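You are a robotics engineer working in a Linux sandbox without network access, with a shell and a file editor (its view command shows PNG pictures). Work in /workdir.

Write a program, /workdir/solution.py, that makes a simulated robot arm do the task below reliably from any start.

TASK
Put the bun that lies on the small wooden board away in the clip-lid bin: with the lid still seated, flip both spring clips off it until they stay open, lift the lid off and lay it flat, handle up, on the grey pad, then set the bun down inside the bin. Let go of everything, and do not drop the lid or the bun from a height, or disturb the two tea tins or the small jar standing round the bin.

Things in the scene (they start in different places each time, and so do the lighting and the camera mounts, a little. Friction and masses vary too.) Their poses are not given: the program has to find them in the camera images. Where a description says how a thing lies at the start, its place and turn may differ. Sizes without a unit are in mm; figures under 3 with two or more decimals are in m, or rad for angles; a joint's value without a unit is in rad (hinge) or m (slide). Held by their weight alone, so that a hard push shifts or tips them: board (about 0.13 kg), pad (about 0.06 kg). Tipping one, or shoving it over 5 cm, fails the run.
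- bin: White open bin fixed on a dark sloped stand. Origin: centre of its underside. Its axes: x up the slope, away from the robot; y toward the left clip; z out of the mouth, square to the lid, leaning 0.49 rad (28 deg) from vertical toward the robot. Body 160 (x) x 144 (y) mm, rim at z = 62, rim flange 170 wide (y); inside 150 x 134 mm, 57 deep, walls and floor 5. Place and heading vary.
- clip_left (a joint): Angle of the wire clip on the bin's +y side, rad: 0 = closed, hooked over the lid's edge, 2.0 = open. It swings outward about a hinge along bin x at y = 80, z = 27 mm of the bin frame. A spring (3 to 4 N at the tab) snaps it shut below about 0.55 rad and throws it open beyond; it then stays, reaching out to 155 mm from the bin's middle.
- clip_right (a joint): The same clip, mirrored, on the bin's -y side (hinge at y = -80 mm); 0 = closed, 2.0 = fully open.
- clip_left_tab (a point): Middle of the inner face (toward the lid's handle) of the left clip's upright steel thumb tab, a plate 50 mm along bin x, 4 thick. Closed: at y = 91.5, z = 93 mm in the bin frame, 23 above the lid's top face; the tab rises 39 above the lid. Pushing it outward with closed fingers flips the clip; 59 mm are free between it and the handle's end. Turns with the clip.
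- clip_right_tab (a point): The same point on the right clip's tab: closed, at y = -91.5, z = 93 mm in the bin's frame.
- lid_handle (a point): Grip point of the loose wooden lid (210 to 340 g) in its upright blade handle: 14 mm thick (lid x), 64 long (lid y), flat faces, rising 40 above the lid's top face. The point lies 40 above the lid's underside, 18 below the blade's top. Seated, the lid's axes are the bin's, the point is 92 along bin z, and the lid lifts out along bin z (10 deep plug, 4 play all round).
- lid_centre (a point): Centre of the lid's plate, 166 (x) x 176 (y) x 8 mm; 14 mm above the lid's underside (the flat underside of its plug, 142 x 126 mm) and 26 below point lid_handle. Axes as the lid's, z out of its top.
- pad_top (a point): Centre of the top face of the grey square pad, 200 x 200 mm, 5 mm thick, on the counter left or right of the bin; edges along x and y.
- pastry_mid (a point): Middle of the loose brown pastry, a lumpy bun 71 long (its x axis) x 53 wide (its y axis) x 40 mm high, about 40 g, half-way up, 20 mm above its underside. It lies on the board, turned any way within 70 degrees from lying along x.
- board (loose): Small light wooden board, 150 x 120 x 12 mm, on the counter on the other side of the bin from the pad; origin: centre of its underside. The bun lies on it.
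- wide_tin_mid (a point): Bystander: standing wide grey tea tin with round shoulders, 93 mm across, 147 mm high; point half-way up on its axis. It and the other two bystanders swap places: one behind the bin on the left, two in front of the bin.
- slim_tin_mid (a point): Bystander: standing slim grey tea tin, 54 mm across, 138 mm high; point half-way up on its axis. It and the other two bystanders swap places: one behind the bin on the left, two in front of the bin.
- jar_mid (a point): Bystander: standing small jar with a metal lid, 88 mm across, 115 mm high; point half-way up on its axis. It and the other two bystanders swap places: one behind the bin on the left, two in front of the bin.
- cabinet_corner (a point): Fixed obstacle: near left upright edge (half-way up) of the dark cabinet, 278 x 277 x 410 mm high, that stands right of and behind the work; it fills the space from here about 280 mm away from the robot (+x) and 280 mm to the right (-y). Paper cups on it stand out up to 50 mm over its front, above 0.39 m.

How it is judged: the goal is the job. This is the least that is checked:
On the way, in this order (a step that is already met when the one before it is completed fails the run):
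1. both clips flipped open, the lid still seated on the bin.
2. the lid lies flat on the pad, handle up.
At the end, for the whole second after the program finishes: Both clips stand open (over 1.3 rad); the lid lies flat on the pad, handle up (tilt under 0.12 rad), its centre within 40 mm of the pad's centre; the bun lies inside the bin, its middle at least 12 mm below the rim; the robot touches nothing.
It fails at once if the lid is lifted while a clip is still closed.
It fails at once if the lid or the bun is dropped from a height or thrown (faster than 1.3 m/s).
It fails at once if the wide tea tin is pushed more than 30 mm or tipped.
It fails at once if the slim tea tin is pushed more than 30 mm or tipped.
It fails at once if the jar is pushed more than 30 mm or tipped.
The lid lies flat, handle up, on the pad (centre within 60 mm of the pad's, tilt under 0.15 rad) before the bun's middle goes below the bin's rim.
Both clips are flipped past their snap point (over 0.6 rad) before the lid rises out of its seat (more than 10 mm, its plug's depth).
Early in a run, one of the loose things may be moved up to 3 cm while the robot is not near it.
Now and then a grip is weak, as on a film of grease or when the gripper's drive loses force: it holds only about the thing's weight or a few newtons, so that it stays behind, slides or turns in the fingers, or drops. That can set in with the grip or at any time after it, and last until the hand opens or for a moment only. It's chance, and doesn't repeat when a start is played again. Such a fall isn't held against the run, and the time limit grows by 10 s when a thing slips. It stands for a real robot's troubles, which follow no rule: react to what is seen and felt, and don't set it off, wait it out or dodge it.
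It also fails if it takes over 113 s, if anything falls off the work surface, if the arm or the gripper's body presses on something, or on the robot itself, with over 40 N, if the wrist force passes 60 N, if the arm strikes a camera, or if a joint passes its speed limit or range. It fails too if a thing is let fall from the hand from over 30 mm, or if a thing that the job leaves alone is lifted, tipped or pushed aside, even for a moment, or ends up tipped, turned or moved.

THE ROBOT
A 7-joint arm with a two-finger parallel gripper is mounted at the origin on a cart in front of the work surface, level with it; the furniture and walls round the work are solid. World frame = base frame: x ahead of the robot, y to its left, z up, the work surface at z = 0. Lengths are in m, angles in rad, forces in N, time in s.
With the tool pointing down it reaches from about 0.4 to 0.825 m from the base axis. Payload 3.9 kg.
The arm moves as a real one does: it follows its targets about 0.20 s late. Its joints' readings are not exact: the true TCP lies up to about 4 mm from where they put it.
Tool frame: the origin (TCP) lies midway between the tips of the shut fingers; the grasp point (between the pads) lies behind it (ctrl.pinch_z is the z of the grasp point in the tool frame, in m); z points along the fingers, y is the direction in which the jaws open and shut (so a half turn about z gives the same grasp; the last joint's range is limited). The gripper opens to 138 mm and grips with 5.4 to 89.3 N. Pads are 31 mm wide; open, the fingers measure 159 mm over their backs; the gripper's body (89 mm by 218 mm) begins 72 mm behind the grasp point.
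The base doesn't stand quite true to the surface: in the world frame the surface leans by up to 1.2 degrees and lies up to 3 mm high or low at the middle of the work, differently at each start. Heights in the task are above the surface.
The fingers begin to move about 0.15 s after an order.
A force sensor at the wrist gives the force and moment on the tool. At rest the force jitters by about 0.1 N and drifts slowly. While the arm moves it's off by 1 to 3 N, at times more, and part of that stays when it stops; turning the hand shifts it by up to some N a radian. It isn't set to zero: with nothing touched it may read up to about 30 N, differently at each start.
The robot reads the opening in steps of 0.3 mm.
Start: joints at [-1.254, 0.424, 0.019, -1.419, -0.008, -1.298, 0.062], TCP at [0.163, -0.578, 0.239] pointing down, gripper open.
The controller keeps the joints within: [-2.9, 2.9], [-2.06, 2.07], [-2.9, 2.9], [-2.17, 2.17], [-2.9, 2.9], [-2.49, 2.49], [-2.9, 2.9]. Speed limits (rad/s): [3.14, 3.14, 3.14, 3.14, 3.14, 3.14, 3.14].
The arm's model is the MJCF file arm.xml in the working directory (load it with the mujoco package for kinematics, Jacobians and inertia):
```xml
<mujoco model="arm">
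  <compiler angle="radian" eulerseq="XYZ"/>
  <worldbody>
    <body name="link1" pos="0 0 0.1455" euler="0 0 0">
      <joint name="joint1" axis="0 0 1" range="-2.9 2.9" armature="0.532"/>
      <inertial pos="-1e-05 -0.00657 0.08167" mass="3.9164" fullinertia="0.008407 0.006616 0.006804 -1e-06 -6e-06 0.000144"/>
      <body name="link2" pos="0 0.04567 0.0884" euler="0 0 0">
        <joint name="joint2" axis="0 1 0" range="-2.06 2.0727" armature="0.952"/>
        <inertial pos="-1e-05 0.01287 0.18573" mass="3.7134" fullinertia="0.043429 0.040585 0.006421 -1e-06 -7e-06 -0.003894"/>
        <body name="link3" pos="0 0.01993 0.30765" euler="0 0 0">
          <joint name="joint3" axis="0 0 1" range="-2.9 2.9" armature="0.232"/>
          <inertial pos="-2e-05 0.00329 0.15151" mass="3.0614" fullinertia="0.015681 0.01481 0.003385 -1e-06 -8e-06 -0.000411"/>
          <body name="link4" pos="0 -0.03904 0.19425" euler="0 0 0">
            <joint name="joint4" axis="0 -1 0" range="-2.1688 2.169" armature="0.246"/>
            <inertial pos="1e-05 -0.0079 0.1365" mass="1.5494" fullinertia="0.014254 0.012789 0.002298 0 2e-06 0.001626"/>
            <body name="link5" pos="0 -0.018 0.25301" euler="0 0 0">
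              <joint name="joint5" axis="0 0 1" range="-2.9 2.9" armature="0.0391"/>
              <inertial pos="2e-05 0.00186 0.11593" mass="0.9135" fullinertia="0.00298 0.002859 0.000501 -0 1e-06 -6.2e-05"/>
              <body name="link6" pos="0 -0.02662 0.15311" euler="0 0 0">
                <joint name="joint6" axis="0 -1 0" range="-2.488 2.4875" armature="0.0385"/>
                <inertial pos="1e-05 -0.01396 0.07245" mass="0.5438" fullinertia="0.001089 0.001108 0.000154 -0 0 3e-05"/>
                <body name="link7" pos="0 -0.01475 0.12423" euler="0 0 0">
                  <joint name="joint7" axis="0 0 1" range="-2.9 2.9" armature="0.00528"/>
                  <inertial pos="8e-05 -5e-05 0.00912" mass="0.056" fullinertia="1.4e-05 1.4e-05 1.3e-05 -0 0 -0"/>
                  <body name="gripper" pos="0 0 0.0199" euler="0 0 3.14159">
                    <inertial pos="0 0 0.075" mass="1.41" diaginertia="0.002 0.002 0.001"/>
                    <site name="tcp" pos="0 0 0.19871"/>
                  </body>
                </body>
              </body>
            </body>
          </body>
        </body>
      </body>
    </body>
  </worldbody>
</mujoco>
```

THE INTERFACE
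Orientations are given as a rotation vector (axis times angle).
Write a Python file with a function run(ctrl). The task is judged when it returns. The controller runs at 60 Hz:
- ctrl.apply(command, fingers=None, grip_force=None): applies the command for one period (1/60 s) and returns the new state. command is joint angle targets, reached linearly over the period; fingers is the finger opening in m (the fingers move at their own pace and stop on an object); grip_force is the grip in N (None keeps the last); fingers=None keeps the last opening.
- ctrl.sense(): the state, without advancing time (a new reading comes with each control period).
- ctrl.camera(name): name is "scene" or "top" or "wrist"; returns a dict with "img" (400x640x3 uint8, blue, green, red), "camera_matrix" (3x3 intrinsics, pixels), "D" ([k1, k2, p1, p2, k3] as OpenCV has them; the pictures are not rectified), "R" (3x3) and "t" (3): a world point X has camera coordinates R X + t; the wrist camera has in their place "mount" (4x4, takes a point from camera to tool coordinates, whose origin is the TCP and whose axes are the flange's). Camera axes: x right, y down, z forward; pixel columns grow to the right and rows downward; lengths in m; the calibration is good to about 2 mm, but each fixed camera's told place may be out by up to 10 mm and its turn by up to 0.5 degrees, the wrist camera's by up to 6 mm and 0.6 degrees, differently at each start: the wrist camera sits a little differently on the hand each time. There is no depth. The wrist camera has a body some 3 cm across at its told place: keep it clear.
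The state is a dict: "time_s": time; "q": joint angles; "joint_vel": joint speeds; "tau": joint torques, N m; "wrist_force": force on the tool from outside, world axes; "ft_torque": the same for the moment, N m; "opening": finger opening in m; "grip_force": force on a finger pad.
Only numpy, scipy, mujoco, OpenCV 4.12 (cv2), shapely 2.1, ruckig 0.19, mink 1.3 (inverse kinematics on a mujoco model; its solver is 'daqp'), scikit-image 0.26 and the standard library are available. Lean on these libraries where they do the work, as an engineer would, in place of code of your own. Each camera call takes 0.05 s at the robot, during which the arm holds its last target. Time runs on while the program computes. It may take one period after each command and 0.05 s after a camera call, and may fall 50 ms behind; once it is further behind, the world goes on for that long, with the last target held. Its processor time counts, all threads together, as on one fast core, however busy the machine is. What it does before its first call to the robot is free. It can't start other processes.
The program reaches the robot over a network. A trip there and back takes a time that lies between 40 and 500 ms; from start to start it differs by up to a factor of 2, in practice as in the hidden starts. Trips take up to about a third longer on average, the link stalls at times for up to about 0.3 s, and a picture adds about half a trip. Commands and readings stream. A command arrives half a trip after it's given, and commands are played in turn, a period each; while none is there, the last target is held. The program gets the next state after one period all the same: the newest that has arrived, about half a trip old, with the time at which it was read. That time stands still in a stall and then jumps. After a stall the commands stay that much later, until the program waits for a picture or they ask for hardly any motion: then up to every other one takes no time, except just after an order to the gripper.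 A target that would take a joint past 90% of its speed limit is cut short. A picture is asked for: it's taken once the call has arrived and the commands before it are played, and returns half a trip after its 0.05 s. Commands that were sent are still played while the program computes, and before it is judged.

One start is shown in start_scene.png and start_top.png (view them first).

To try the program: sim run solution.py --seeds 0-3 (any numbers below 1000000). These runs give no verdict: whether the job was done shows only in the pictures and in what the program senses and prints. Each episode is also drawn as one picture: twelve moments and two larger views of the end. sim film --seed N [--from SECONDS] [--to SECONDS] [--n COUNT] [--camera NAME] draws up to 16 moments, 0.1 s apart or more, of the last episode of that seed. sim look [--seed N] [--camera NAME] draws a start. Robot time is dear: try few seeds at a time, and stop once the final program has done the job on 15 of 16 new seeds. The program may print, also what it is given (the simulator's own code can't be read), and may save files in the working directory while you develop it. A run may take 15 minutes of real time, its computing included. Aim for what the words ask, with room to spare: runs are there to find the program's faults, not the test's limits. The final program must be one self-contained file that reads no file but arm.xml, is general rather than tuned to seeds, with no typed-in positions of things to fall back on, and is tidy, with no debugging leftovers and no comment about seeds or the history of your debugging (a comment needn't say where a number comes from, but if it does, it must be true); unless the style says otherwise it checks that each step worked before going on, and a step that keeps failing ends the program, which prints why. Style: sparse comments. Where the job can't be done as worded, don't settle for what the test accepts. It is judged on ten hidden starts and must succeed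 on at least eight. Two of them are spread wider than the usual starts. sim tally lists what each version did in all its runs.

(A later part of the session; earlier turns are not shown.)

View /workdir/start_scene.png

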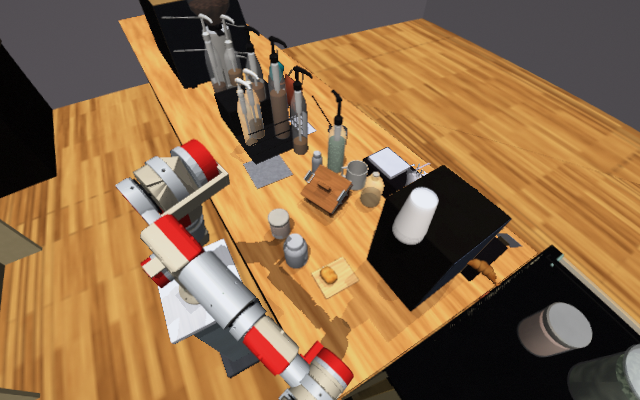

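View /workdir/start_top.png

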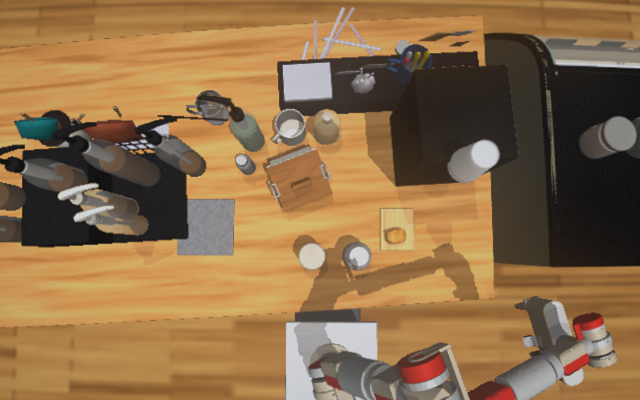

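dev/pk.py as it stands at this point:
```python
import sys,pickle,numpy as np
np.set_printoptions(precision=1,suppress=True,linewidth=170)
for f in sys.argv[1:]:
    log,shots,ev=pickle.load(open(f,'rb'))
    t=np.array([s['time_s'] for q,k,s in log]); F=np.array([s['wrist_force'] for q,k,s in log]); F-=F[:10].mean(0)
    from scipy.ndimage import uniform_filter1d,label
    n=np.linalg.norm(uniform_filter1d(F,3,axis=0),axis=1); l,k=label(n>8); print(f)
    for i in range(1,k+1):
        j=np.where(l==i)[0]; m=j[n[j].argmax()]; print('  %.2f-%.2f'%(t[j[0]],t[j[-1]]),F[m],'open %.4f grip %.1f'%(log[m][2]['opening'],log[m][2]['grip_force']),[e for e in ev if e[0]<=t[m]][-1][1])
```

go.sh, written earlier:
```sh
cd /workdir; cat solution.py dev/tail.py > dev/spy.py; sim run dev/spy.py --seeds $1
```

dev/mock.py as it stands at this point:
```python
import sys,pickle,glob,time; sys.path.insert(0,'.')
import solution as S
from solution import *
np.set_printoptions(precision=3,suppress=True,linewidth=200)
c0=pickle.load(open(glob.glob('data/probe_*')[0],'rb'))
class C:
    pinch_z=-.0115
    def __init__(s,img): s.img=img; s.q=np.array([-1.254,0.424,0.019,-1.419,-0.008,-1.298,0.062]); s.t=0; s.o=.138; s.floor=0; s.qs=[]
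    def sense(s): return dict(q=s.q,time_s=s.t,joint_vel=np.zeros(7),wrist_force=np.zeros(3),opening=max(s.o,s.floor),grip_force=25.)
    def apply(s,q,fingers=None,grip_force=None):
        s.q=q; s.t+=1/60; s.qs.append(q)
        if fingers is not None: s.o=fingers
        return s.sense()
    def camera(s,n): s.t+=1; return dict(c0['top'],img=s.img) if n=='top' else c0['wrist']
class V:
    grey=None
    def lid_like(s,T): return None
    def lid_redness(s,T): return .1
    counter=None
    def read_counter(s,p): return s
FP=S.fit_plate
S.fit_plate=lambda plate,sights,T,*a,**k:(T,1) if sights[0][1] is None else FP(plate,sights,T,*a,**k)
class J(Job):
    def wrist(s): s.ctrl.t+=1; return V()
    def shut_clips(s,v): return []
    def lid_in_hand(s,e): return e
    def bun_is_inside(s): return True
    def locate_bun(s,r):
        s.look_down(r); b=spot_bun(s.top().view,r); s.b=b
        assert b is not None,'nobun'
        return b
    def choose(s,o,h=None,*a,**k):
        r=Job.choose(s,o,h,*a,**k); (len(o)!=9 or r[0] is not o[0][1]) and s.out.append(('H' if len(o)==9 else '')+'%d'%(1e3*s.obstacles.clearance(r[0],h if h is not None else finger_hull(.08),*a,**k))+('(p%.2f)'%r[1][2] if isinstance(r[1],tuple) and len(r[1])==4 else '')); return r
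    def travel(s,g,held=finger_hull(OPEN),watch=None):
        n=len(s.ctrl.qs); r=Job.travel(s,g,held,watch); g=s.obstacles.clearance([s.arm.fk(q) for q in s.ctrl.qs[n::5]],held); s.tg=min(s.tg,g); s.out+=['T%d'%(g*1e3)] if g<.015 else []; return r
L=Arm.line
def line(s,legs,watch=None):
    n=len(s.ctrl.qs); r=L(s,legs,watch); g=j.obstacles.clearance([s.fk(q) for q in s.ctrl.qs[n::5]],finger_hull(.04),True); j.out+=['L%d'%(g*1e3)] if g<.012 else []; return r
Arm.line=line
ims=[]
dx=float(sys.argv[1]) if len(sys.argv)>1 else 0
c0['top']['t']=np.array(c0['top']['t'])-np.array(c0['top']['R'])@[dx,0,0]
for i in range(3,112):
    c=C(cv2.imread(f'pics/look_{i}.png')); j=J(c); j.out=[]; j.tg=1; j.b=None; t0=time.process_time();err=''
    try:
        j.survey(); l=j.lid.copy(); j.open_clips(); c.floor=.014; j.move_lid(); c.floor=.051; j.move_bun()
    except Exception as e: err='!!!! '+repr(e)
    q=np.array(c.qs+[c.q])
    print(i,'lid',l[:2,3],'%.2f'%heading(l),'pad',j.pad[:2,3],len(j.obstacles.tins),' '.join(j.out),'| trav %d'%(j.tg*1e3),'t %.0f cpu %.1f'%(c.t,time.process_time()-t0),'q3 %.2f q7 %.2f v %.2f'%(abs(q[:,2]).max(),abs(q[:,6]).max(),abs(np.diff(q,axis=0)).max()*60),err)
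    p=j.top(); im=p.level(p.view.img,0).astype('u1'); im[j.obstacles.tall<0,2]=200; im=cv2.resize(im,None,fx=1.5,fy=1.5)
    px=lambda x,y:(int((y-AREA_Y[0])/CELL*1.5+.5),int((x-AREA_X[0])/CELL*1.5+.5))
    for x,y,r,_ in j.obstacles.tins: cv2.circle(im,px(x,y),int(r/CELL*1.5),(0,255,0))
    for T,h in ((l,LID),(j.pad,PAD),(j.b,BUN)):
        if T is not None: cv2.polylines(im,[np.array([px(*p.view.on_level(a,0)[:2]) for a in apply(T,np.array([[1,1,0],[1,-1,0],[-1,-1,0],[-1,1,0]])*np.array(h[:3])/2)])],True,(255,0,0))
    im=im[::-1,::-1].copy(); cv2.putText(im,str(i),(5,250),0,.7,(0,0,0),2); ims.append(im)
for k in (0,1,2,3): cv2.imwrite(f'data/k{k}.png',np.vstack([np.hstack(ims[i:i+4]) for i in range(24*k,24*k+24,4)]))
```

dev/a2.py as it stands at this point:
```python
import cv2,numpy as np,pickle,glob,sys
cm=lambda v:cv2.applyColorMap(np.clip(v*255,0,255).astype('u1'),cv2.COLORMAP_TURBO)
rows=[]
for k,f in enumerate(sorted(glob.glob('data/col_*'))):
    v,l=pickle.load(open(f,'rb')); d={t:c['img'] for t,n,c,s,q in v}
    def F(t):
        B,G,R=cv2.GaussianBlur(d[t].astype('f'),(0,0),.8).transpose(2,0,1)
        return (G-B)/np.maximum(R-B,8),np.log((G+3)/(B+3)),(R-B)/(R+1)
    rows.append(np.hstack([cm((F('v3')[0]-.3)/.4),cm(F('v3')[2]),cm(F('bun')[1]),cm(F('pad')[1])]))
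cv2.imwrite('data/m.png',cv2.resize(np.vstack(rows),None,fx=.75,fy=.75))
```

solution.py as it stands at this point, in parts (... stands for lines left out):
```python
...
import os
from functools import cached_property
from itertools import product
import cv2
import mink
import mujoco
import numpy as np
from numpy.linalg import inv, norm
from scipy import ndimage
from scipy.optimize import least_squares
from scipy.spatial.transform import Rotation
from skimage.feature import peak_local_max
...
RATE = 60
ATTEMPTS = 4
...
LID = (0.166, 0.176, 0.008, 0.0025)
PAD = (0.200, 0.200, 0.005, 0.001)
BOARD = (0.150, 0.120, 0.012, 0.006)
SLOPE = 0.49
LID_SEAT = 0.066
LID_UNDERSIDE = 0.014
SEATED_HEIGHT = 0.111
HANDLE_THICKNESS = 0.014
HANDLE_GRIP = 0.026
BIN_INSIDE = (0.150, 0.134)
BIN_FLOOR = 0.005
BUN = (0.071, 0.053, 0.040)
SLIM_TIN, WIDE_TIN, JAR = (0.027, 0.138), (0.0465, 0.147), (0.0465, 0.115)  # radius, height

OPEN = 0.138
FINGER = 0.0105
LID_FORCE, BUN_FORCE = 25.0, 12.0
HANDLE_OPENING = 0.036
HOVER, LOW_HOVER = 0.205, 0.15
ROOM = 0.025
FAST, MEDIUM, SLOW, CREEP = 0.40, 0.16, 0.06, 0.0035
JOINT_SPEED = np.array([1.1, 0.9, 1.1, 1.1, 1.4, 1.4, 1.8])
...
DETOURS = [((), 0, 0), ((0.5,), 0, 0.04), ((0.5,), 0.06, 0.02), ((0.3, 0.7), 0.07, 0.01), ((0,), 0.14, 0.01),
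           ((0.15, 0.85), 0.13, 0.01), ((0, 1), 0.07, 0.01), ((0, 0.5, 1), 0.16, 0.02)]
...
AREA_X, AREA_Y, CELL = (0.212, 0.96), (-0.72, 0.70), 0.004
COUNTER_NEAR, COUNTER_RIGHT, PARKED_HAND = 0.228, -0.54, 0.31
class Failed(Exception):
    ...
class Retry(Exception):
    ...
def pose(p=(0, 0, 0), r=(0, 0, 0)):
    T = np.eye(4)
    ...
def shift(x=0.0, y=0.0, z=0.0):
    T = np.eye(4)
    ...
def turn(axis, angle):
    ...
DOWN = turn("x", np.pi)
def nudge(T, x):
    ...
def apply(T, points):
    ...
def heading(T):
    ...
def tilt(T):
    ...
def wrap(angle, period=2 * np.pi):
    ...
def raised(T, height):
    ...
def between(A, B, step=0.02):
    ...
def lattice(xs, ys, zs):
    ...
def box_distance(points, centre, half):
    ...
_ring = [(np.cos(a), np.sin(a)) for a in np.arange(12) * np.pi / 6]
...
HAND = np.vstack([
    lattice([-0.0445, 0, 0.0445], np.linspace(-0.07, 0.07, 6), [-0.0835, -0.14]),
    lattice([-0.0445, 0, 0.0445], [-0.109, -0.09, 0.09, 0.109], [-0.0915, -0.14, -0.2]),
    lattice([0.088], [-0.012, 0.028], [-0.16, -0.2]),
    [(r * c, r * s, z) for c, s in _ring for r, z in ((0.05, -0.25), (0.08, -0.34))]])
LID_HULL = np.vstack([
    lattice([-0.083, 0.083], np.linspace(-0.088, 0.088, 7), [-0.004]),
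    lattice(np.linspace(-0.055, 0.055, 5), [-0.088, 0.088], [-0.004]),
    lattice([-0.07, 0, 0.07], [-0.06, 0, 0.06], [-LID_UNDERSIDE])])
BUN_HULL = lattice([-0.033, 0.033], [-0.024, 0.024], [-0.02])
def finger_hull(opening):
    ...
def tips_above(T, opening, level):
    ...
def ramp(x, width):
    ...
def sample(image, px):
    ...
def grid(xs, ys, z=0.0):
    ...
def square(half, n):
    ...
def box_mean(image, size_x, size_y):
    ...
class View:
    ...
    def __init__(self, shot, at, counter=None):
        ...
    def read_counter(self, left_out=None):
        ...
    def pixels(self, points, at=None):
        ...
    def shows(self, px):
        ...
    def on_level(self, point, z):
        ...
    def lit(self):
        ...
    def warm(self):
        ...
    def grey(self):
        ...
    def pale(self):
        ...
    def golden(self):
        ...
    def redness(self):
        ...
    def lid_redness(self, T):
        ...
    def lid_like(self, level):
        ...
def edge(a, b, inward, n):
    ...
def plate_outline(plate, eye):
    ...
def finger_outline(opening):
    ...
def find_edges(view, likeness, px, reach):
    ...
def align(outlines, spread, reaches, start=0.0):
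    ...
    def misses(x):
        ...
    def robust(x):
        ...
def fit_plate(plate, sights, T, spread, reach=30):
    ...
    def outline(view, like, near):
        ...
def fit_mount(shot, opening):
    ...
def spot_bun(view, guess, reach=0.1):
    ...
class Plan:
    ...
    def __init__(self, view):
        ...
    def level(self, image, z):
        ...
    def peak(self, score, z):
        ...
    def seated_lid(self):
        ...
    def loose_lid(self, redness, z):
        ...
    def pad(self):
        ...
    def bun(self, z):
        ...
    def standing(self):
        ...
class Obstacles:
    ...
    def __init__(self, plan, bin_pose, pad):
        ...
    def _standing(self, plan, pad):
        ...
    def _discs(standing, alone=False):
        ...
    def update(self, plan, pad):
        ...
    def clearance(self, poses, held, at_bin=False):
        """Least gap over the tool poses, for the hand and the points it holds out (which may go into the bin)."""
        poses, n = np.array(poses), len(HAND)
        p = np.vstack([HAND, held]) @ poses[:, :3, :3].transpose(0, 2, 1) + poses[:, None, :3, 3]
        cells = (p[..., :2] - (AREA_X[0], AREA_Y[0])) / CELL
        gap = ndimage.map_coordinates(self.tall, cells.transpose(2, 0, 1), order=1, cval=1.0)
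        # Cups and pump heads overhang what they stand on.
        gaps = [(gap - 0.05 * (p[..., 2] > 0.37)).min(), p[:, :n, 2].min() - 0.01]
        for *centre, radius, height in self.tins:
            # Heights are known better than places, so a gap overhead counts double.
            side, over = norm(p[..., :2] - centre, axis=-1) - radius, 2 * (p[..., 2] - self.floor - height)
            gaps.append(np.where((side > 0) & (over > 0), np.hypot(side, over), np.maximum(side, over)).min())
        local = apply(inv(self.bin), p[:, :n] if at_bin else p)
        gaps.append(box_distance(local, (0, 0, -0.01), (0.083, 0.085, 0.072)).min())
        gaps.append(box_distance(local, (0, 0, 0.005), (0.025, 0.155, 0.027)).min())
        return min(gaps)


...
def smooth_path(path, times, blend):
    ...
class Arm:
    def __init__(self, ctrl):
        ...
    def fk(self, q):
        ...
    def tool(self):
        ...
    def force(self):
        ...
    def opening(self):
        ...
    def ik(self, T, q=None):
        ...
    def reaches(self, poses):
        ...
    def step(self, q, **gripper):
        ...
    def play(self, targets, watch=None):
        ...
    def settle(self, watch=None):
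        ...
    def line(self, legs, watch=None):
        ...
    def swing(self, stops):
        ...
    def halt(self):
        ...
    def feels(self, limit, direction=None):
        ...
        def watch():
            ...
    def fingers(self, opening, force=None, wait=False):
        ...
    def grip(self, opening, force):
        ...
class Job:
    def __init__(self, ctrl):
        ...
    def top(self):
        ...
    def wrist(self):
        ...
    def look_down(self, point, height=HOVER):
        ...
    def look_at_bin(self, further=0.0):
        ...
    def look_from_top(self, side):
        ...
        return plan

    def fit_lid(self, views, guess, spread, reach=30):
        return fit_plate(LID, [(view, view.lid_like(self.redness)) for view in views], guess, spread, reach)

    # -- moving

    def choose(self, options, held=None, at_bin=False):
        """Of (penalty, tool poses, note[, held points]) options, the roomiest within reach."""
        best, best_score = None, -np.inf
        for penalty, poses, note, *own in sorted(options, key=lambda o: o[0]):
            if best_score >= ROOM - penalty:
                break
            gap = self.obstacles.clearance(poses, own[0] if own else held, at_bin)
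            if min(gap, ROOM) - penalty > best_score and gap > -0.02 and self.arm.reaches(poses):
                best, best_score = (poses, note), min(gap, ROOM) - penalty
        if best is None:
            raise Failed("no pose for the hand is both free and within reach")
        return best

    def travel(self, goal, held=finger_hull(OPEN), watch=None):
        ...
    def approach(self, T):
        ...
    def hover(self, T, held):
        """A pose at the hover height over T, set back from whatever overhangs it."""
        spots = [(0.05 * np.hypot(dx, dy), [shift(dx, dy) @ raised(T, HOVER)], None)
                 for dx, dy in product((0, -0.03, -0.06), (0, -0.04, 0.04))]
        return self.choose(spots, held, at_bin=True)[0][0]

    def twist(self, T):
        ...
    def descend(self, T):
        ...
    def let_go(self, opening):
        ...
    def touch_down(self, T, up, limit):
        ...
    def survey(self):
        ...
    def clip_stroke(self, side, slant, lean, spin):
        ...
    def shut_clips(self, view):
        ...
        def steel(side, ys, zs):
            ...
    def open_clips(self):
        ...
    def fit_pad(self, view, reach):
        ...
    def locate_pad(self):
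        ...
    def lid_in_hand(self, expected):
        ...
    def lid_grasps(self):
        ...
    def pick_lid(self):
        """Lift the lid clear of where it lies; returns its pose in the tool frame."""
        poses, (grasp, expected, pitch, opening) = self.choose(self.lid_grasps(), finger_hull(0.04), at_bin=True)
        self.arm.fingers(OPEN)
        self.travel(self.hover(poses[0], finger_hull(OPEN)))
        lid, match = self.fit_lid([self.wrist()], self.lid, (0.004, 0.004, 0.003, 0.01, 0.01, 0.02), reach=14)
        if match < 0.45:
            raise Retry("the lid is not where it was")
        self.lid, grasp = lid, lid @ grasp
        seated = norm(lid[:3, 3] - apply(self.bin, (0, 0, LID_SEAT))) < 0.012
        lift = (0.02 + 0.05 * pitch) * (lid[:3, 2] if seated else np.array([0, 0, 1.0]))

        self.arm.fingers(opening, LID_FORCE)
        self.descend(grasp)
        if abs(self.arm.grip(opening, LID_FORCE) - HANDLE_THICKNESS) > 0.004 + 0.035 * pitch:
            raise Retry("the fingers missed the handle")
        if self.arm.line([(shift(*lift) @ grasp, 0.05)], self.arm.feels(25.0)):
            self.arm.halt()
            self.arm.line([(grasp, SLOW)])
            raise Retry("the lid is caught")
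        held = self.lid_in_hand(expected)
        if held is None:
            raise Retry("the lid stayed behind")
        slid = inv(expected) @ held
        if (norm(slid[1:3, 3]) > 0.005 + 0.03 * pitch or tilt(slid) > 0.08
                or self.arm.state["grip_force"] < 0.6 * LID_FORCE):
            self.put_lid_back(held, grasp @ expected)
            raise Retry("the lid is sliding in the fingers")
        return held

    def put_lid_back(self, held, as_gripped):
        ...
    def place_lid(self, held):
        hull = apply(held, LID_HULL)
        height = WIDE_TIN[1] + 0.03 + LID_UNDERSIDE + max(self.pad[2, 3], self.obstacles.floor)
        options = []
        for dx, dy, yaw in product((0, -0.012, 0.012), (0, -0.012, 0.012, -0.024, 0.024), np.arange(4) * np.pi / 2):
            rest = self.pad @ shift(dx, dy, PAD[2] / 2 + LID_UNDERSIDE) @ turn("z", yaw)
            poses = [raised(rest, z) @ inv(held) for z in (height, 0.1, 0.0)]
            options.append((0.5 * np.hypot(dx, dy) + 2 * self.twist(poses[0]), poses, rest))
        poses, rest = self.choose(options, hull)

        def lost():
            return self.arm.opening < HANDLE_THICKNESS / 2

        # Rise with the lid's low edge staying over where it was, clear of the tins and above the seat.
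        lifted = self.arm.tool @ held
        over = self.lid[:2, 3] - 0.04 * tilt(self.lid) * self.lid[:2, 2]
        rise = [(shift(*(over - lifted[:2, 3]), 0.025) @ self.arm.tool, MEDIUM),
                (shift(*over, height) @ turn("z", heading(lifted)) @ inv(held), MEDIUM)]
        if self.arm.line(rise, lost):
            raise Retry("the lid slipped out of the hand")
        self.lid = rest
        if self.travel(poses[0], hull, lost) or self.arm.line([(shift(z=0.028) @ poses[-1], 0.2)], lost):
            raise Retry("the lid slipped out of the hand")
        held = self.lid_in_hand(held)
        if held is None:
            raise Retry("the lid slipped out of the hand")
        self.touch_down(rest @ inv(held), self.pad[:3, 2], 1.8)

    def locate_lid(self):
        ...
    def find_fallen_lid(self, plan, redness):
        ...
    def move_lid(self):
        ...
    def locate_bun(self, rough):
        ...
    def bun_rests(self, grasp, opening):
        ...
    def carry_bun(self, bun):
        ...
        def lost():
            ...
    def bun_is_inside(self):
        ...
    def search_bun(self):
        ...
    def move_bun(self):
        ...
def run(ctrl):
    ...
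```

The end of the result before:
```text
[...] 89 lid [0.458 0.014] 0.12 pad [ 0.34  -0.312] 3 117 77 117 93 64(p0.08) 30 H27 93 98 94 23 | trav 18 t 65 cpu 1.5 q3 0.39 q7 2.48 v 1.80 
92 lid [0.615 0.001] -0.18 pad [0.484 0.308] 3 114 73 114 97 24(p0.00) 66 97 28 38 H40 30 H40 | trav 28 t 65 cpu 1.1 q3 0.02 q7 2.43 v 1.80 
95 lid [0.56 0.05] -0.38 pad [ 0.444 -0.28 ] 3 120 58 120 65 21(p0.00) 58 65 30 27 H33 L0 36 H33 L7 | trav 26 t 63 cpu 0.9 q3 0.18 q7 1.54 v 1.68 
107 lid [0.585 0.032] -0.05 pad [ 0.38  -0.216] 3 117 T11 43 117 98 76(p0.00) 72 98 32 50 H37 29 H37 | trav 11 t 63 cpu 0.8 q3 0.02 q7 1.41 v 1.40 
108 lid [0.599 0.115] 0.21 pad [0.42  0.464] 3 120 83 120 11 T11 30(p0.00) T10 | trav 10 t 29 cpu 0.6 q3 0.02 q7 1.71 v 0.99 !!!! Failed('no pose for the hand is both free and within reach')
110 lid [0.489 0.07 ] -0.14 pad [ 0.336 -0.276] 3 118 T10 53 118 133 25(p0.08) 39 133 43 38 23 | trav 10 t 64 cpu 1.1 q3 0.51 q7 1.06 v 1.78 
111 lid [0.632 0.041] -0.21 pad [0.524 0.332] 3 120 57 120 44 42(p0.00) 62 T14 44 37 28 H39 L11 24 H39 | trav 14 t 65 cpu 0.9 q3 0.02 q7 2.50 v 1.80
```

```bash
cd /workdir && python - <<'E'
exec(open('dev/ed.py').read())
rep("        cells = (p[..., :2] - (AREA_X","        for *centre, radius, height in self.tins:","""        by_cups = (p[..., 2] > self.floor + CUPS[1] - 0.015) & (p[..., 1] < self.bin[1, 3] - 0.15)
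        ahead = p[by_cups] + (CUPS[0], 0, 0)
        cells = (np.vstack([*p, ahead])[:, :2] - (AREA_X[0], AREA_Y[0])) / CELL
        gaps = [ndimage.map_coordinates(self.tall, cells.T, order=1, cval=1.0).min(), p[:, :n, 2].min() - 0.01]
""")
sub("""(0.0465, 0.115)  # radius, height
""","""(0.0465, 0.115)  # radius, height
CUPS = (0.05, 0.39)  # how far they stand out over the cabinet's front, and above what height
""")
rep("        spots = [(0.05 * np.hypot(dx, dy)","    def twist","""        spots = [(0.05 * np.hypot(dx, dy), between(T, shift(dx, dy) @ raised(T, HOVER), 0.015), None)
                 for dx, dy in product((0, -0.03, -0.06, -0.1), (0, -0.04, 0.04))]
        return self.choose(spots, held, at_bin=True)[0][-1]

""")
save()
s=open('dev/mock.py').read()
s=s.replace("finger_hull(.04),True)","finger_hull(s.ctrl.o),True)").replace("len(o)!=9","len(o)!=12").replace("len(o)==9","len(o)==12")
open('dev/mock.py','w').write(s)
E
python dev/mock.py > data/mock.txt; grep -E '[TL]-?[0-9]|!!!|H' data/mock.txt | cut -c1-220
```

```text
3 lid [0.551 0.013] -0.29 pad [0.404 0.356] 3 118 50 118 59 20(p0.00) H8 76 59 86 74 25 | trav 31 t 65 cpu 0.9 q3 0.43 q7 2.58 v 1.80 
7 lid [0.599 0.121] -0.12 pad [ 0.468 -0.22 ] 3 119 46 119 41 23(p0.00) 20 H33 41 45 23 27 | trav 20 t 66 cpu 1.2 q3 0.02 q7 2.57 v 1.80 
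12 lid [ 0.607 -0.016] -0.24 pad [0.46  0.348] 3 120 T14 35 120 76 57(p0.00) 83 76 36 36 H24 28 H24 | trav 14 t 65 cpu 1.2 q3 0.02 q7 2.45 v 1.80 
17 lid [0.643 0.011] -0.12 pad [ 0.512 -0.332] 3 120 31 120 30 80(p0.00) 21 H28 41 72 74 25 | trav 22 t 67 cpu 1.0 q3 0.02 q7 2.61 v 1.80 
19 lid [0.6   0.119] -0.31 pad [0.46 0.4 ] 3 120 55 120 52 78(p0.00) 23 52 25 24 H34 34 H34 | trav 24 t 65 cpu 0.9 q3 0.02 q7 1.84 v 1.80 
20 lid [0.612 0.062] -0.34 pad [ 0.48  -0.316] 3 119 11 L11 L11 119 29 75(p0.00) 29 29 60 88 34 | trav 26 t 65 cpu 1.0 q3 0.02 q7 1.76 v 1.80 
22 lid [ 0.548 -0.02 ] -0.34 pad [ 0.392 -0.324] 3 119 T10 83 119 85 28(p0.00) 78 85 127 84 29 | trav 10 t 64 cpu 1.0 q3 0.50 q7 1.21 v 1.76 
23 lid [0.561 0.014] 0.12 pad [0.412 0.384] 3 118 37 118 26 30(p0.00) H6 26 26 77 77 23 | trav 18 t 63 cpu 1.0 q3 0.16 q7 1.78 v 1.48 
24 lid [ 0.533 -0.021] -0.32 pad [ 0.36  -0.384] 3 120 69 120 35 45(p0.00) 35 35 155 27 16 L7 L7 | trav 30 t 64 cpu 1.0 q3 0.58 q7 1.10 v 1.60 
25 lid [ 0.522 -0.079] -0.00 pad [ 0.388 -0.364] 3 120 64 120 107 21(p0.00) H10 69 107 152 94 26 | trav 35 t 63 cpu 1.0 q3 0.44 q7 2.26 v 1.80 
26 lid [ 0.501 -0.003] -0.12 pad [ 0.4   -0.288] 3 117 74 117 109 41(p0.08) H25 41 109 109 94 23 | trav 35 t 65 cpu 1.3 q3 0.50 q7 2.48 v 1.80 
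31 lid [0.603 0.037] 0.05 pad [ 0.48  -0.244] 3 119 44 119 29 28(p0.00) 20 H32 41 47 57 22 L11 L11 L11 | trav 20 t 64 cpu 0.9 q3 0.02 q7 1.83 v 1.80 
32 lid [ 0.537 -0.046] -0.02 pad [ 0.396 -0.312] 3 119 60 119 86 31(p0.00) H13 61 86 129 67 22 L9 L11 L9 | trav 31 t 64 cpu 0.8 q3 0.36 q7 2.17 v 1.80 
34 lid [0.6   0.062] -0.19 pad [0.444 0.38 ] 3 120 83 120 68 33(p0.00) 27 68 49 32 H24 25 H24 | trav 26 t 65 cpu 0.8 q3 0.02 q7 2.63 v 1.80 
35 lid [0.533 0.051] 0.14 pad [0.416 0.38 ] 3 118 70 118 43 32(p0.00) H20 43 43 113 82 20 L9 L9 L10 | trav 35 t 63 cpu 1.0 q3 0.38 q7 1.58 v 1.40 
36 lid [0.607 0.079] 0.35 pad [0.492 0.452] 3 120 63 120 48 57(p0.00) 19 48 48 31 H31 25 H31 | trav 20 t 65 cpu 0.9 q3 0.02 q7 2.36 v 1.80 
37 lid [ 0.522 -0.078] -0.08 pad [ 0.392 -0.388] 3 119 62 119 83 20(p0.00) H19 80 83 158 55 24 | trav 26 t 64 cpu 1.1 q3 0.51 q7 2.31 v 1.80 
41 lid [ 0.528 -0.036] -0.37 pad [ 0.336 -0.384] 3 119 63 119 95 28(p0.00) 30 H26 95 133 66 26 | trav 22 t 65 cpu 0.9 q3 0.55 q7 2.60 v 1.80 
43 lid [0.486 0.004] 0.12 pad [0.316 0.352] 3 119 T6 24 119 126 65(p0.00) 72 126 138 94 23 | trav 6 t 64 cpu 1.1 q3 0.57 q7 1.45 v 1.73 
44 lid [ 0.506 -0.079] 0.27 pad [ 0.384 -0.368] 3 119 23 119 87 29(p0.00) H21 95 87 146 94 23 L7 L7 | trav 35 t 64 cpu 0.9 q3 0.51 q7 2.23 v 1.80 
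55 lid [0.611 0.076] 0.05 pad [ 0.5   -0.264] 3 120 56 120 30 83(p0.00) 13 T14 H25 41 28 29 27 | trav 14 t 65 cpu 1.1 q3 0.02 q7 2.39 v 1.79 
58 lid [ 0.591 -0.039] -0.13 pad [0.424 0.284] 3 119 51 119 116 29(p0.00) 65 116 30 39 H37 29 H37 | trav 24 t 65 cpu 1.0 q3 0.02 q7 2.23 v 1.80 
64 lid [0.627 0.038] 0.00 pad [0.48  0.352] 3 120 36 120 54 85(p0.00) 56 54 27 30 H27 27 H27 | trav 28 t 66 cpu 0.9 q3 0.02 q7 2.37 v 1.80 
65 lid [ 0.514 -0.003] -0.15 pad [ 0.348 -0.32 ] 3 120 61 120 134 33(p0.08) 100 134 108 42 21 L9 L10 L10 | trav 19 t 64 cpu 0.9 q3 0.52 q7 1.60 v 1.71 
69 lid [0.484 0.052] 0.07 pad [ 0.348 -0.26 ] 3 120 T6 83 120 126 46(p0.08) 80 126 102 89 23 | trav 6 t 65 cpu 1.3 q3 0.59 q7 2.36 v 1.80 
71 lid [ 0.523 -0.015] 0.34 pad [ 0.372 -0.36 ] 3 120 14 L8 120 63 72(p0.00) 84 63 143 94 26 | trav 31 t 64 cpu 1.1 q3 0.37 q7 2.58 v 1.80 
73 lid [0.511 0.045] -0.33 pad [ 0.344 -0.224] 3 119 49 119 166 20(p0.00) H4 57 166 56 69 29 | trav 37 t 64 cpu 1.1 q3 0.58 q7 1.13 v 1.67 
74 lid [0.555 0.053] 0.38 pad [0.432 0.436] 3 118 27 118 56 27(p0.00) H19 27 56 78 84 27 | trav 27 t 64 cpu 1.1 q3 0.02 q7 1.35 v 1.80 
76 lid [0.617 0.012] 0.12 pad [0.516 0.36 ] 3 103 33 103 70 67(p0.00) 45 70 50 25 H22 30 H22 | trav 26 t 65 cpu 1.1 q3 0.02 q7 1.87 v 1.80 
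80 lid [0.463 0.02 ] -0.38 pad [0.28  0.396] 3 118 T6 77 118 135 62(p0.00) 82 135 143 94 23 | trav 6 t 65 cpu 1.2 q3 0.53 q7 1.02 v 1.80 
81 lid [0.516 0.088] 0.09 pad [ 0.344 -0.184] 3 119 73 119 138 22(p0.00) H25 66 138 27 23 25 | trav 18 t 64 cpu 1.2 q3 0.49 q7 2.27 v 1.80 
85 lid [0.601 0.157] 0.28 pad [ 0.424 -0.192] 3 120 T8 63 120 50 20(p0.00) 29 50 32 32 43 | trav 8 t 65 cpu 1.1 q3 0.02 q7 1.93 v 1.80 
87 lid [0.639 0.055] -0.13 pad [0.496 0.412] 3 120 70 120 56 21(p0.00) 27 56 43 23 H23 29 H23 | trav 27 t 65 cpu 1.0 q3 0.02 q7 2.39 v 1.80 
92 lid [0.615 0.001] -0.18 pad [0.484 0.308] 3 117 73 117 147 24(p0.00) 66 147 30 17 H20 36 H20 | trav 30 t 66 cpu 1.0 q3 0.02 q7 2.43 v 1.80 
95 lid [0.56 0.05] -0.38 pad [ 0.444 -0.28 ] 3 120 58 120 65 21(p0.00) H23 58 65 30 37 29 | trav 25 t 63 cpu 0.9 q3 0.18 q7 1.20 v 1.52 
99 lid [ 0.549 -0.054] -0.14 pad [ 0.368 -0.432] 3 118 65 118 27 21(p0.00) H0 27 27 129 55 21 | trav 25 t 64 cpu 0.9 q3 0.41 q7 1.47 v 1.72 
107 lid [0.585 0.032] -0.05 pad [ 0.38  -0.216] 3 120 T14 43 120 98 76(p0.00) 72 98 65 66 29 | trav 14 t 63 cpu 1.1 q3 0.02 q7 1.41 v 1.40 
108 lid [0.599 0.115] 0.21 pad [0.42  0.464] 3 120 83 120 21 30(p0.00) -16 T-15 L6 L6 L6 H14 L6 27 64 58 29 | trav -15 t 66 cpu 1.1 q3 0.02 q7 2.43 v 1.80 
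109 lid [ 0.508 -0.04 ] -0.13 pad [0.348 0.288] 3 118 75 118 142 26(p0.00) H18 35 142 75 94 24 | trav 26 t 64 cpu 1.0 q3 0.49 q7 2.39 v 1.78 
110 lid [0.489 0.07 ] -0.14 pad [ 0.336 -0.276] 3 118 T10 53 118 142 25(p0.08) 39 142 67 77 23 | trav 10 t 64 cpu 1.3 q3 0.51 q7 1.06 v 1.78 
111 lid [0.632 0.041] -0.21 pad [0.524 0.332] 3 120 57 120 94 42(p0.00) 62 94 39 28 H27 24 H27 | trav 35 t 65 cpu 0.9 q3 0.02 q7 2.50 v 1.80
```

```bash
cd /workdir && python - <<'E'
exec(open('dev/ed.py').read())
sub("self.travel(self.hover(poses[0], finger_hull(OPEN)))","self.travel(tips_above(self.hover(poses[0], finger_hull(opening)), OPEN, HOVER - 0.02))")
sub("""        self.arm.fingers(opening, LID_FORCE)
        self.descend(grasp)""","""        self.arm.fingers(opening, LID_FORCE, wait=True)
        self.descend(grasp)""")
save()
import pickle,glob,numpy as np
log,shots,ev=pickle.load(open(glob.glob('data/run_*0008.pkl')[0],'rb'))
print([(round(s['time_s'],2),round(s['opening']*1e3)) for q,k,s in log[::6] if 23.8<s['time_s']<27])
E
sed 's/for i in range(3,112):/for i in (108,):/; /^for k in (0,1,2,3)/d' dev/mock.py > dev/mock2.py; cat >> dev/mock2.py <<'E'
cv2.imwrite('data/m.png',np.vstack([cv2.resize(ims[0],(1280,674)),cv2.resize(c.img,(1280,800))]))
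print(j.lid, j.pad, j.obstacles.tins)
E
python dev/mock2.py
```

View /workdir/data/m.png

```text
[(24.05, 138), (24.12, 138), (24.22, 138), (24.34, 138), (24.35, 138), (24.57, 128), (24.61, 119), (24.69, 97), (24.87, 50), (24.97, 38), (25.03, 36), (25.17, 36), (25.27, 36), (25.31, 36), (25.46, 36), (25.53, 36), (25.65, 36), (25.76, 36), (25.85, 36), (25.89, 36), (26.05, 36), (26.14, 36), (26.23, 36), (26.37, 36), (26.44, 34), (26.54, 14), (26.62, 14), (26.7, 14), (26.86, 14), (26.93, 14)]
108 lid [0.599 0.115] 0.21 pad [0.42  0.464] 3 120 83 120 21 30(p0.00) -16 T-15 L6 L6 L6 H14 L6 27 64 58 29 | trav -15 t 66 cpu 1.0 q3 0.02 q7 2.43 v 1.80 
[[1.    0.    0.    0.42 ]
 [0.    1.    0.    0.44 ]
 [0.    0.    1.    0.019]
 [0.    0.    0.    1.   ]] [[1.    0.    0.    0.42 ]
 [0.    1.    0.    0.464]
 [0.    0.    1.    0.003]
 [0.    0.    0.    1.   ]] [array([ 0.379, -0.088,  0.046,  0.147]), array([0.441, 0.056, 0.027, 0.138]), array([0.677, 0.341, 0.046, 0.115])]
```

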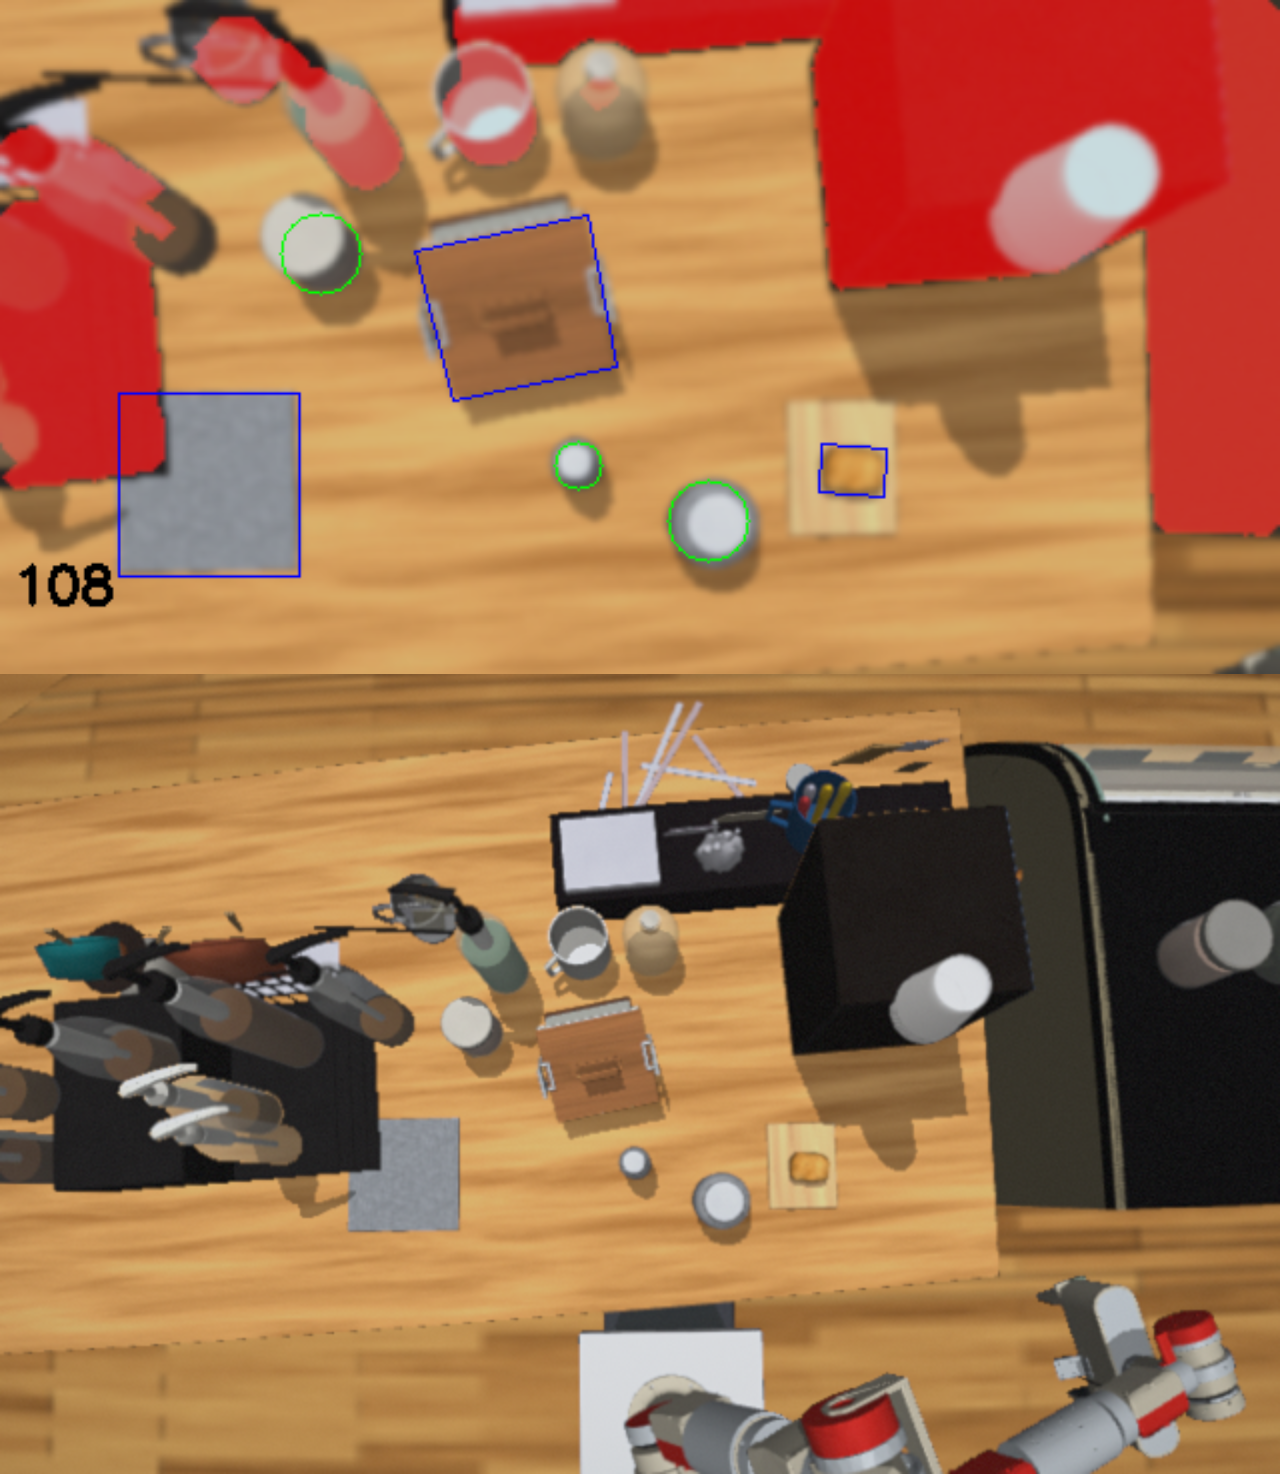

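```bash
cd /workdir && python - <<'E'
exec(open('dev/ed.py').read())
sub("def choose(self, options, held=None, at_bin=False):","def choose(self, options, held=None, at_bin=False, overlap=0.02):")
sub("gap > -0.02 and","gap > -overlap and")
sub("(0, -0.012, 0.012, -0.024, 0.024), np.arange","(0, -0.013, 0.013, -0.026, 0.026), np.arange")
sub("""        poses, rest = self.choose(options, hull)
""","""        # The map takes the flat mat that may reach over the pad's corner for something tall.
        poses, rest = self.choose(options, hull, overlap=0.04)
""")
save()
s=open('dev/mock.py').read()
s=s.replace("finger_hull(.08),*a,**k))","finger_hull(.08),*a,**{x:k[x] for x in k if x!='overlap'}))")
open('dev/mock.py','w').write(s)
E
python dev/mock.py > data/mock.txt; grep -E '[TLH]-?[0-9] |[TLH]-|!!!' data/mock.txt | cut -c1-220
rm -f data/run_*.pkl; sh dev/go.sh 250,75,91 2>&1 | cut -c1-170; python dev/pk.py data/run_*.pkl
```

```text
24 lid [ 0.533 -0.021] -0.32 pad [ 0.36  -0.384] 3 120 69 120 35 45(p0.00) 35 35 155 27 16 L7 L7 | trav 30 t 64 cpu 0.9 q3 0.58 q7 1.10 v 1.60 
32 lid [ 0.537 -0.046] -0.02 pad [ 0.396 -0.312] 3 119 60 119 86 31(p0.00) 61 86 129 67 22 L9 L11 L9 | trav 31 t 64 cpu 0.7 q3 0.36 q7 2.17 v 1.80 
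35 lid [0.533 0.051] 0.14 pad [0.416 0.38 ] 3 118 70 118 43 32(p0.00) 43 43 113 82 20 L9 L9 L10 | trav 35 t 63 cpu 0.8 q3 0.38 q7 1.58 v 1.40 
43 lid [0.486 0.004] 0.12 pad [0.316 0.352] 3 119 T6 24 119 126 65(p0.00) 72 126 138 94 23 | trav 6 t 64 cpu 1.0 q3 0.57 q7 1.45 v 1.73 
44 lid [ 0.506 -0.079] 0.27 pad [ 0.384 -0.368] 3 119 23 119 87 29(p0.00) 95 87 146 94 23 L7 L7 | trav 35 t 64 cpu 0.9 q3 0.51 q7 2.23 v 1.80 
65 lid [ 0.514 -0.003] -0.15 pad [ 0.348 -0.32 ] 3 120 61 120 134 33(p0.08) 100 134 108 42 21 L9 L10 L10 | trav 19 t 64 cpu 1.0 q3 0.52 q7 1.60 v 1.71 
69 lid [0.484 0.052] 0.07 pad [ 0.348 -0.26 ] 3 120 T6 83 120 126 46(p0.08) 80 126 102 89 23 | trav 6 t 65 cpu 1.2 q3 0.59 q7 2.36 v 1.80 
71 lid [ 0.523 -0.015] 0.34 pad [ 0.372 -0.36 ] 3 120 14 L8 120 63 72(p0.00) 84 63 143 94 26 | trav 31 t 65 cpu 1.0 q3 0.37 q7 2.58 v 1.80 
80 lid [0.463 0.02 ] -0.38 pad [0.28  0.396] 3 118 T6 77 118 135 62(p0.00) 82 135 143 94 23 | trav 6 t 65 cpu 1.3 q3 0.53 q7 1.02 v 1.80 
85 lid [0.601 0.157] 0.28 pad [ 0.424 -0.192] 3 120 T8 63 120 50 20(p0.00) 29 50 32 32 43 | trav 8 t 65 cpu 1.2 q3 0.02 q7 1.93 v 1.80 
108 lid [0.599 0.115] 0.21 pad [0.42  0.464] 3 120 83 120 21 30(p0.00) -14 T-13 L8 L8 L8 H16 L8 27 64 58 29 | trav -13 t 66 cpu 0.9 q3 0.02 q7 2.43 v 1.80 
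seed 250: ran (68.05 s, 0.48 s of it while the program computed)
  peaks (forces smoothed over 0.04 s; joint_speed as a share of its limit): {'wrist_N': 12.32, 'joint_speed': 0.57}
  printed:
    0.8 fit_mount 1.00
    0.8 fit_plate 0.166 [611.2  28.3 110.6] [-0.067 -0.487 -0.223] m=0.80
    0.8 choose gap 0.150 n=6 tilt 0.30
    4.7 fit_plate 0.166 [614.7  25.3 106. ] [-0.059 -0.485 -0.22 ] m=0.83
    4.7 fit_plate 0.166 [614.8  25.3 106. ] [-0.059 -0.485 -0.22 ] m=0.83
    4.7 choose gap 0.060 n=18 tilt 0.35
    15.1 choose gap 0.150 n=6 tilt 0.30
    17.2 shut_clips []
    17.3 choose gap 0.091 n=20 tilt 0.00
    19.9 fit_plate 0.2 [512.1 292.1   0.8] [ 0.004  0.003 -0.001] m=1.00
    20.3 choose gap 0.043 n=300 tilt 0.49
    20.4 choose gap 0.102 n=12 tilt 0.49
    23.3 fit_plate 0.166 [615.4  23.3 105.3] [-0.055 -0.488 -0.221] m=0.74
    27.0 grip 0.0140 24.9
    28.9 fit_plate 0.166 [604.2  26.4 121.7] [-0.037 -0.495 -0.211] m=0.94
    28.9 lid_in_hand [-0.4  0.8  0.4] [ 0.021 -0.008  0.003]
    28.9 choose gap 0.054 n=60 tilt 0.02
    33.8 fit_plate 0.166 [512.2 292.1  45.5] [-0.008  0.005 -0.004] m=1.00
    33.8 lid_in_hand [-0.   0.2  0.1] [-0.013  0.002 -0.002]
    37.5 touch_down off 0.7
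    38.1 choose gap 0.140 n=12 tilt 0.01
    39.4 choose gap 0.119 n=20 tilt 0.00
    42.3 fit_plate 0.166 [513.  292.3  17.2] [ 0.011  0.004 -0.   ] m=1.00
    42.3 fit_plate 0.2 [512.5 291.8   0.9] [ 0.007  0.004 -0.001] m=1.00
    42.9 choose gap 0.038 n=20 tilt 0.00
    47.3 spot_bun [ 493.7 -337.8   32. ] [ 0.     0.    -1.517]
    47.3 fit_plate 0.15 [ 475.3 -345.8   -4. ] [ 0.003 -0.    -0.004] m=0.94
    47.3 choose gap 0.022 n=60 tilt 0.20
    47.3 choose gap 0.026 n=12 tilt 0.20
    52.2 grip 0.0512 12.0
    52.2 choose gap 0.026 n=144 tilt 0.29
    52.2 choose gap 0.026 n=12 tilt 0.20
    62.1 touch_down off -2.7
    64.6 choose gap 0.150 n=6 tilt 0.30
    66.5 spot_bun [601.5  40.6  62.8] [ 0.     0.    -0.306]
    66.5 bun_is_inside True
    Done: the clips are open, the lid is on the pad and the bun is in the bin.
    /workdir/data/run_220030_0244.pkl
seed 75: ran (70.53 s, 0.58 s of it while the program computed)
  peaks (forces smoothed over 0.04 s; joint_speed as a share of its limit): {'wrist_N': 7.36, 'joint_speed': 0.58}
  printed:
    0.8 fit_mount 1.00
    0.8 fit_plate 0.166 [622.9 -13.9 110.7] [ 0.061 -0.487  0.147] m=0.80
    1.0 choose gap 0.108 n=6 tilt 0.30
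    4.7 fit_plate 0.166 [632.3 -11.9 106.1] [ 0.061 -0.495  0.141] m=0.78
    4.7 fit_plate 0.166 [632.3 -11.9 106.1] [ 0.061 -0.496  0.141] m=0.80
    4.7 choose gap 0.043 n=18 tilt 0.36
    15.7 choose gap 0.108 n=6 tilt 0.30
    18.5 shut_clips []
    18.5 choose gap 0.071 n=20 tilt 0.00
    21.2 fit_plate 0.2 [526.1 308.3   0.1] [ 0.005 -0.002 -0.002] m=1.00
    21.7 choose gap 0.068 n=300 tilt 0.50
    21.8 choose gap 0.135 n=12 tilt 0.50
    24.8 fit_plate 0.166 [633.2 -10.2 106.1] [ 0.06  -0.492  0.143] m=0.86
    28.4 grip 0.0140 25.0
    30.2 fit_plate 0.166 [624.4 -13.3 123.8] [ 0.042 -0.493  0.138] m=0.96
    30.2 lid_in_hand [ 0.1 -1.5  0. ] [-0.019  0.001 -0.001]
    30.2 choose gap 0.046 n=60 tilt 0.02
    35.2 fit_plate 0.166 [525.9 307.9  45.2] [ 0.006 -0.007  1.57 ] m=0.98
    35.2 lid_in_hand [-0.4  0.3  0.6] [ 0.001 -0.004  0.001]
    38.7 touch_down off 1.2
    39.4 choose gap 0.099 n=12 tilt 0.02
    40.7 choose gap 0.099 n=20 tilt 0.00
    42.4 fit_plate 0.166 [526.5 308.8  16.4] [ 0.005 -0.013  1.569] m=1.00
    42.4 fit_plate 0.2 [526.2 308.4   0.3] [ 0.006 -0.002 -0.002] m=0.99
    43.0 choose gap 0.024 n=20 tilt 0.00
    47.8 spot_bun [ 510.4 -329.    32. ] [ 0.     0.    -1.267]
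    47.8 fit_plate 0.15 [ 525.1 -333.8   -3.1] [ 0.003 -0.002 -0.004] m=0.97
    47.8 choose gap 0.024 n=60 tilt 0.40
    47.8 choose gap 0.033 n=12 tilt 0.40
    53.6 grip 0.0512 12.0
    53.6 choose gap 0.024 n=120 tilt 0.55
    53.6 choose gap 0.033 n=12 tilt 0.40
    64.0 touch_down off -3.5
    66.3 choose gap 0.108 n=6 tilt 0.30
    69.0 spot_bun [617.4  -0.7  62.9] [0.    0.    0.055]
    69.0 bun_is_inside True
    Done: the clips are open, the lid is on the pad and the bun is in the bin.
    /workdir/data/run_220032_0265.pkl
seed 91: ran (111.07 s, 0.62 s of it while the program computed)
  peaks (forces smoothed over 0.04 s; joint_speed as a share of its limit): {'wrist_N': 11.44, 'joint_speed': 0.57}
  printed:
    0.7 fit_mount 0.99
    0.7 fit_plate 0.166 [589.5 -22.8 109.6] [-0.034 -0.489 -0.156] m=0.82
    0.8 choose gap 0.144 n=6 tilt 0.30
    4.9 fit_plate 0.166 [594.2 -29.3 107.7] [-0.039 -0.494 -0.161] m=0.84
    4.9 fit_plate 0.166 [594.2 -29.3 107.7] [-0.039 -0.494 -0.161] m=0.84
    4.9 choose gap 0.074 n=18 tilt 0.36
    15.6 choose gap 0.142 n=6 tilt 0.30
    17.6 shut_clips []
    17.7 choose gap 0.143 n=20 tilt 0.00
    20.0 fit_plate 0.2 [446.1 274.5  -4.4] [-0.003 -0.002 -0.007] m=1.00
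    20.4 choose gap 0.025 n=300 tilt 0.51
    20.5 choose gap 0.087 n=12 tilt 0.51
    23.6 fit_plate 0.166 [593.9 -29.1 108.4] [-0.043 -0.49  -0.162] m=0.99
    27.1 grip 0.0138 25.0
    29.0 fit_plate 0.166 [584.  -29.9 121.1] [-0.052 -0.485 -0.165] m=0.96
    29.0 lid_in_hand [-0.4 -1.7 -3.9] [-0.008  0.001 -0.001]
    29.0 choose gap 0.075 n=60 tilt 0.15
    33.9 fit_plate 0.166 [446.1 274.4  39.9] [ 0.002 -0.003 -0.007] m=0.98
    33.9 lid_in_hand [ 0.1 -0.2 -0.3] [ 0.004 -0.    -0.001]
    37.5 touch_down off 0.4
    38.1 choose gap 0.106 n=12 tilt 0.15
    39.3 choose gap 0.133 n=20 tilt 0.00
    41.9 fit_plate 0.166 [446.1 276.1  12.1] [-0.004 -0.004 -0.007] m=1.00
    41.9 fit_plate 0.2 [445.  276.   -4.5] [-0.004 -0.004 -0.003] m=1.00
    42.4 choose gap 0.028 n=20 tilt 0.00
    46.0 spot_bun [ 507.  -383.1   32. ] [0.    0.    1.537]
    46.0 fit_plate 0.15 [ 482.6 -371.5    4.8] [ 0.001  0.004 -0.001] m=1.00
    46.0 choose gap 0.015 n=60 tilt 0.00
    46.0 choose gap 0.027 n=12 tilt 0.00
    51.2 grip 0.0512 12.0
    51.2 choose gap 0.030 n=120 tilt 0.34
    51.2 choose gap 0.027 n=12 tilt 0.00
    61.2 touch_down off -4.1
    63.6 choose gap 0.142 n=6 tilt 0.30
    65.4 spot_bun None
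    65.4 bun_is_inside False
    the bun is not in the bin yet
    65.4 choose gap 0.113 n=20 tilt 0.00
    67.4 spot_bun [469.    3.1  32. ] [ 0.     0.    -1.483]
    67.4 choose gap 0.123 n=20 tilt 0.00
    69.4 spot_bun [465.3  -2.7  32. ] [ 0.     0.    -1.199]
    69.4 fit_plate 0.15 [392.1  63.    2.4] [ 0.     0.    -0.144] m=0.12
    69.4 choose gap 0.085 n=20 tilt 0.00
    72.4 spot_bun None
    the bun is hidden
    74.9 choose gap 0.085 n=20 tilt 0.00
    76.0 spot_bun None
    79.0 choose gap 0.142 n=6 tilt 0.30
    83.3 spot_bun None
    83.3 bun_is_inside False
    83.3 choose gap 0.100 n=20 tilt 0.00
    85.4 spot_bun None
    the bun is not where it was seen
    88.0 choose gap 0.100 n=20 tilt 0.00
    89.1 spot_bun None
    92.1 choose gap 0.142 n=6 tilt 0.30
    96.4 spot_bun None
    96.4 bun_is_inside False
    96.4 choose gap 0.100 n=20 tilt 0.00
    98.5 spot_bun None
    the bun is not where it was seen
    101.1 choose gap 0.100 n=20 tilt 0.00
    102.2 spot_bun None
    105.2 choose gap 0.142 n=6 tilt 0.30
    109.5 spot_bun None
    109.5 bun_is_inside False
    Stopped: the bun could not be put in the bin.
    /workdir/data/run_220095_0369.pkl
seed 75 drawn, picture: /workdir/pics/film_25_75.png
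seed 91 drawn, picture: /workdir/pics/film_25_91.png
seed 250 drawn, picture: /workdir/pics/film_25_250.png
3 run
data/run_220030_0244.pkl
  62.23-62.67 [-6.9  0.8 11.3] open 0.0512 grip 11.8 touch_down
data/run_220032_0265.pkl
data/run_220095_0369.pkl
  61.27-61.66 [-6.3  1.1  9.5] open 0.0512 grip 12.0 touch_down
```

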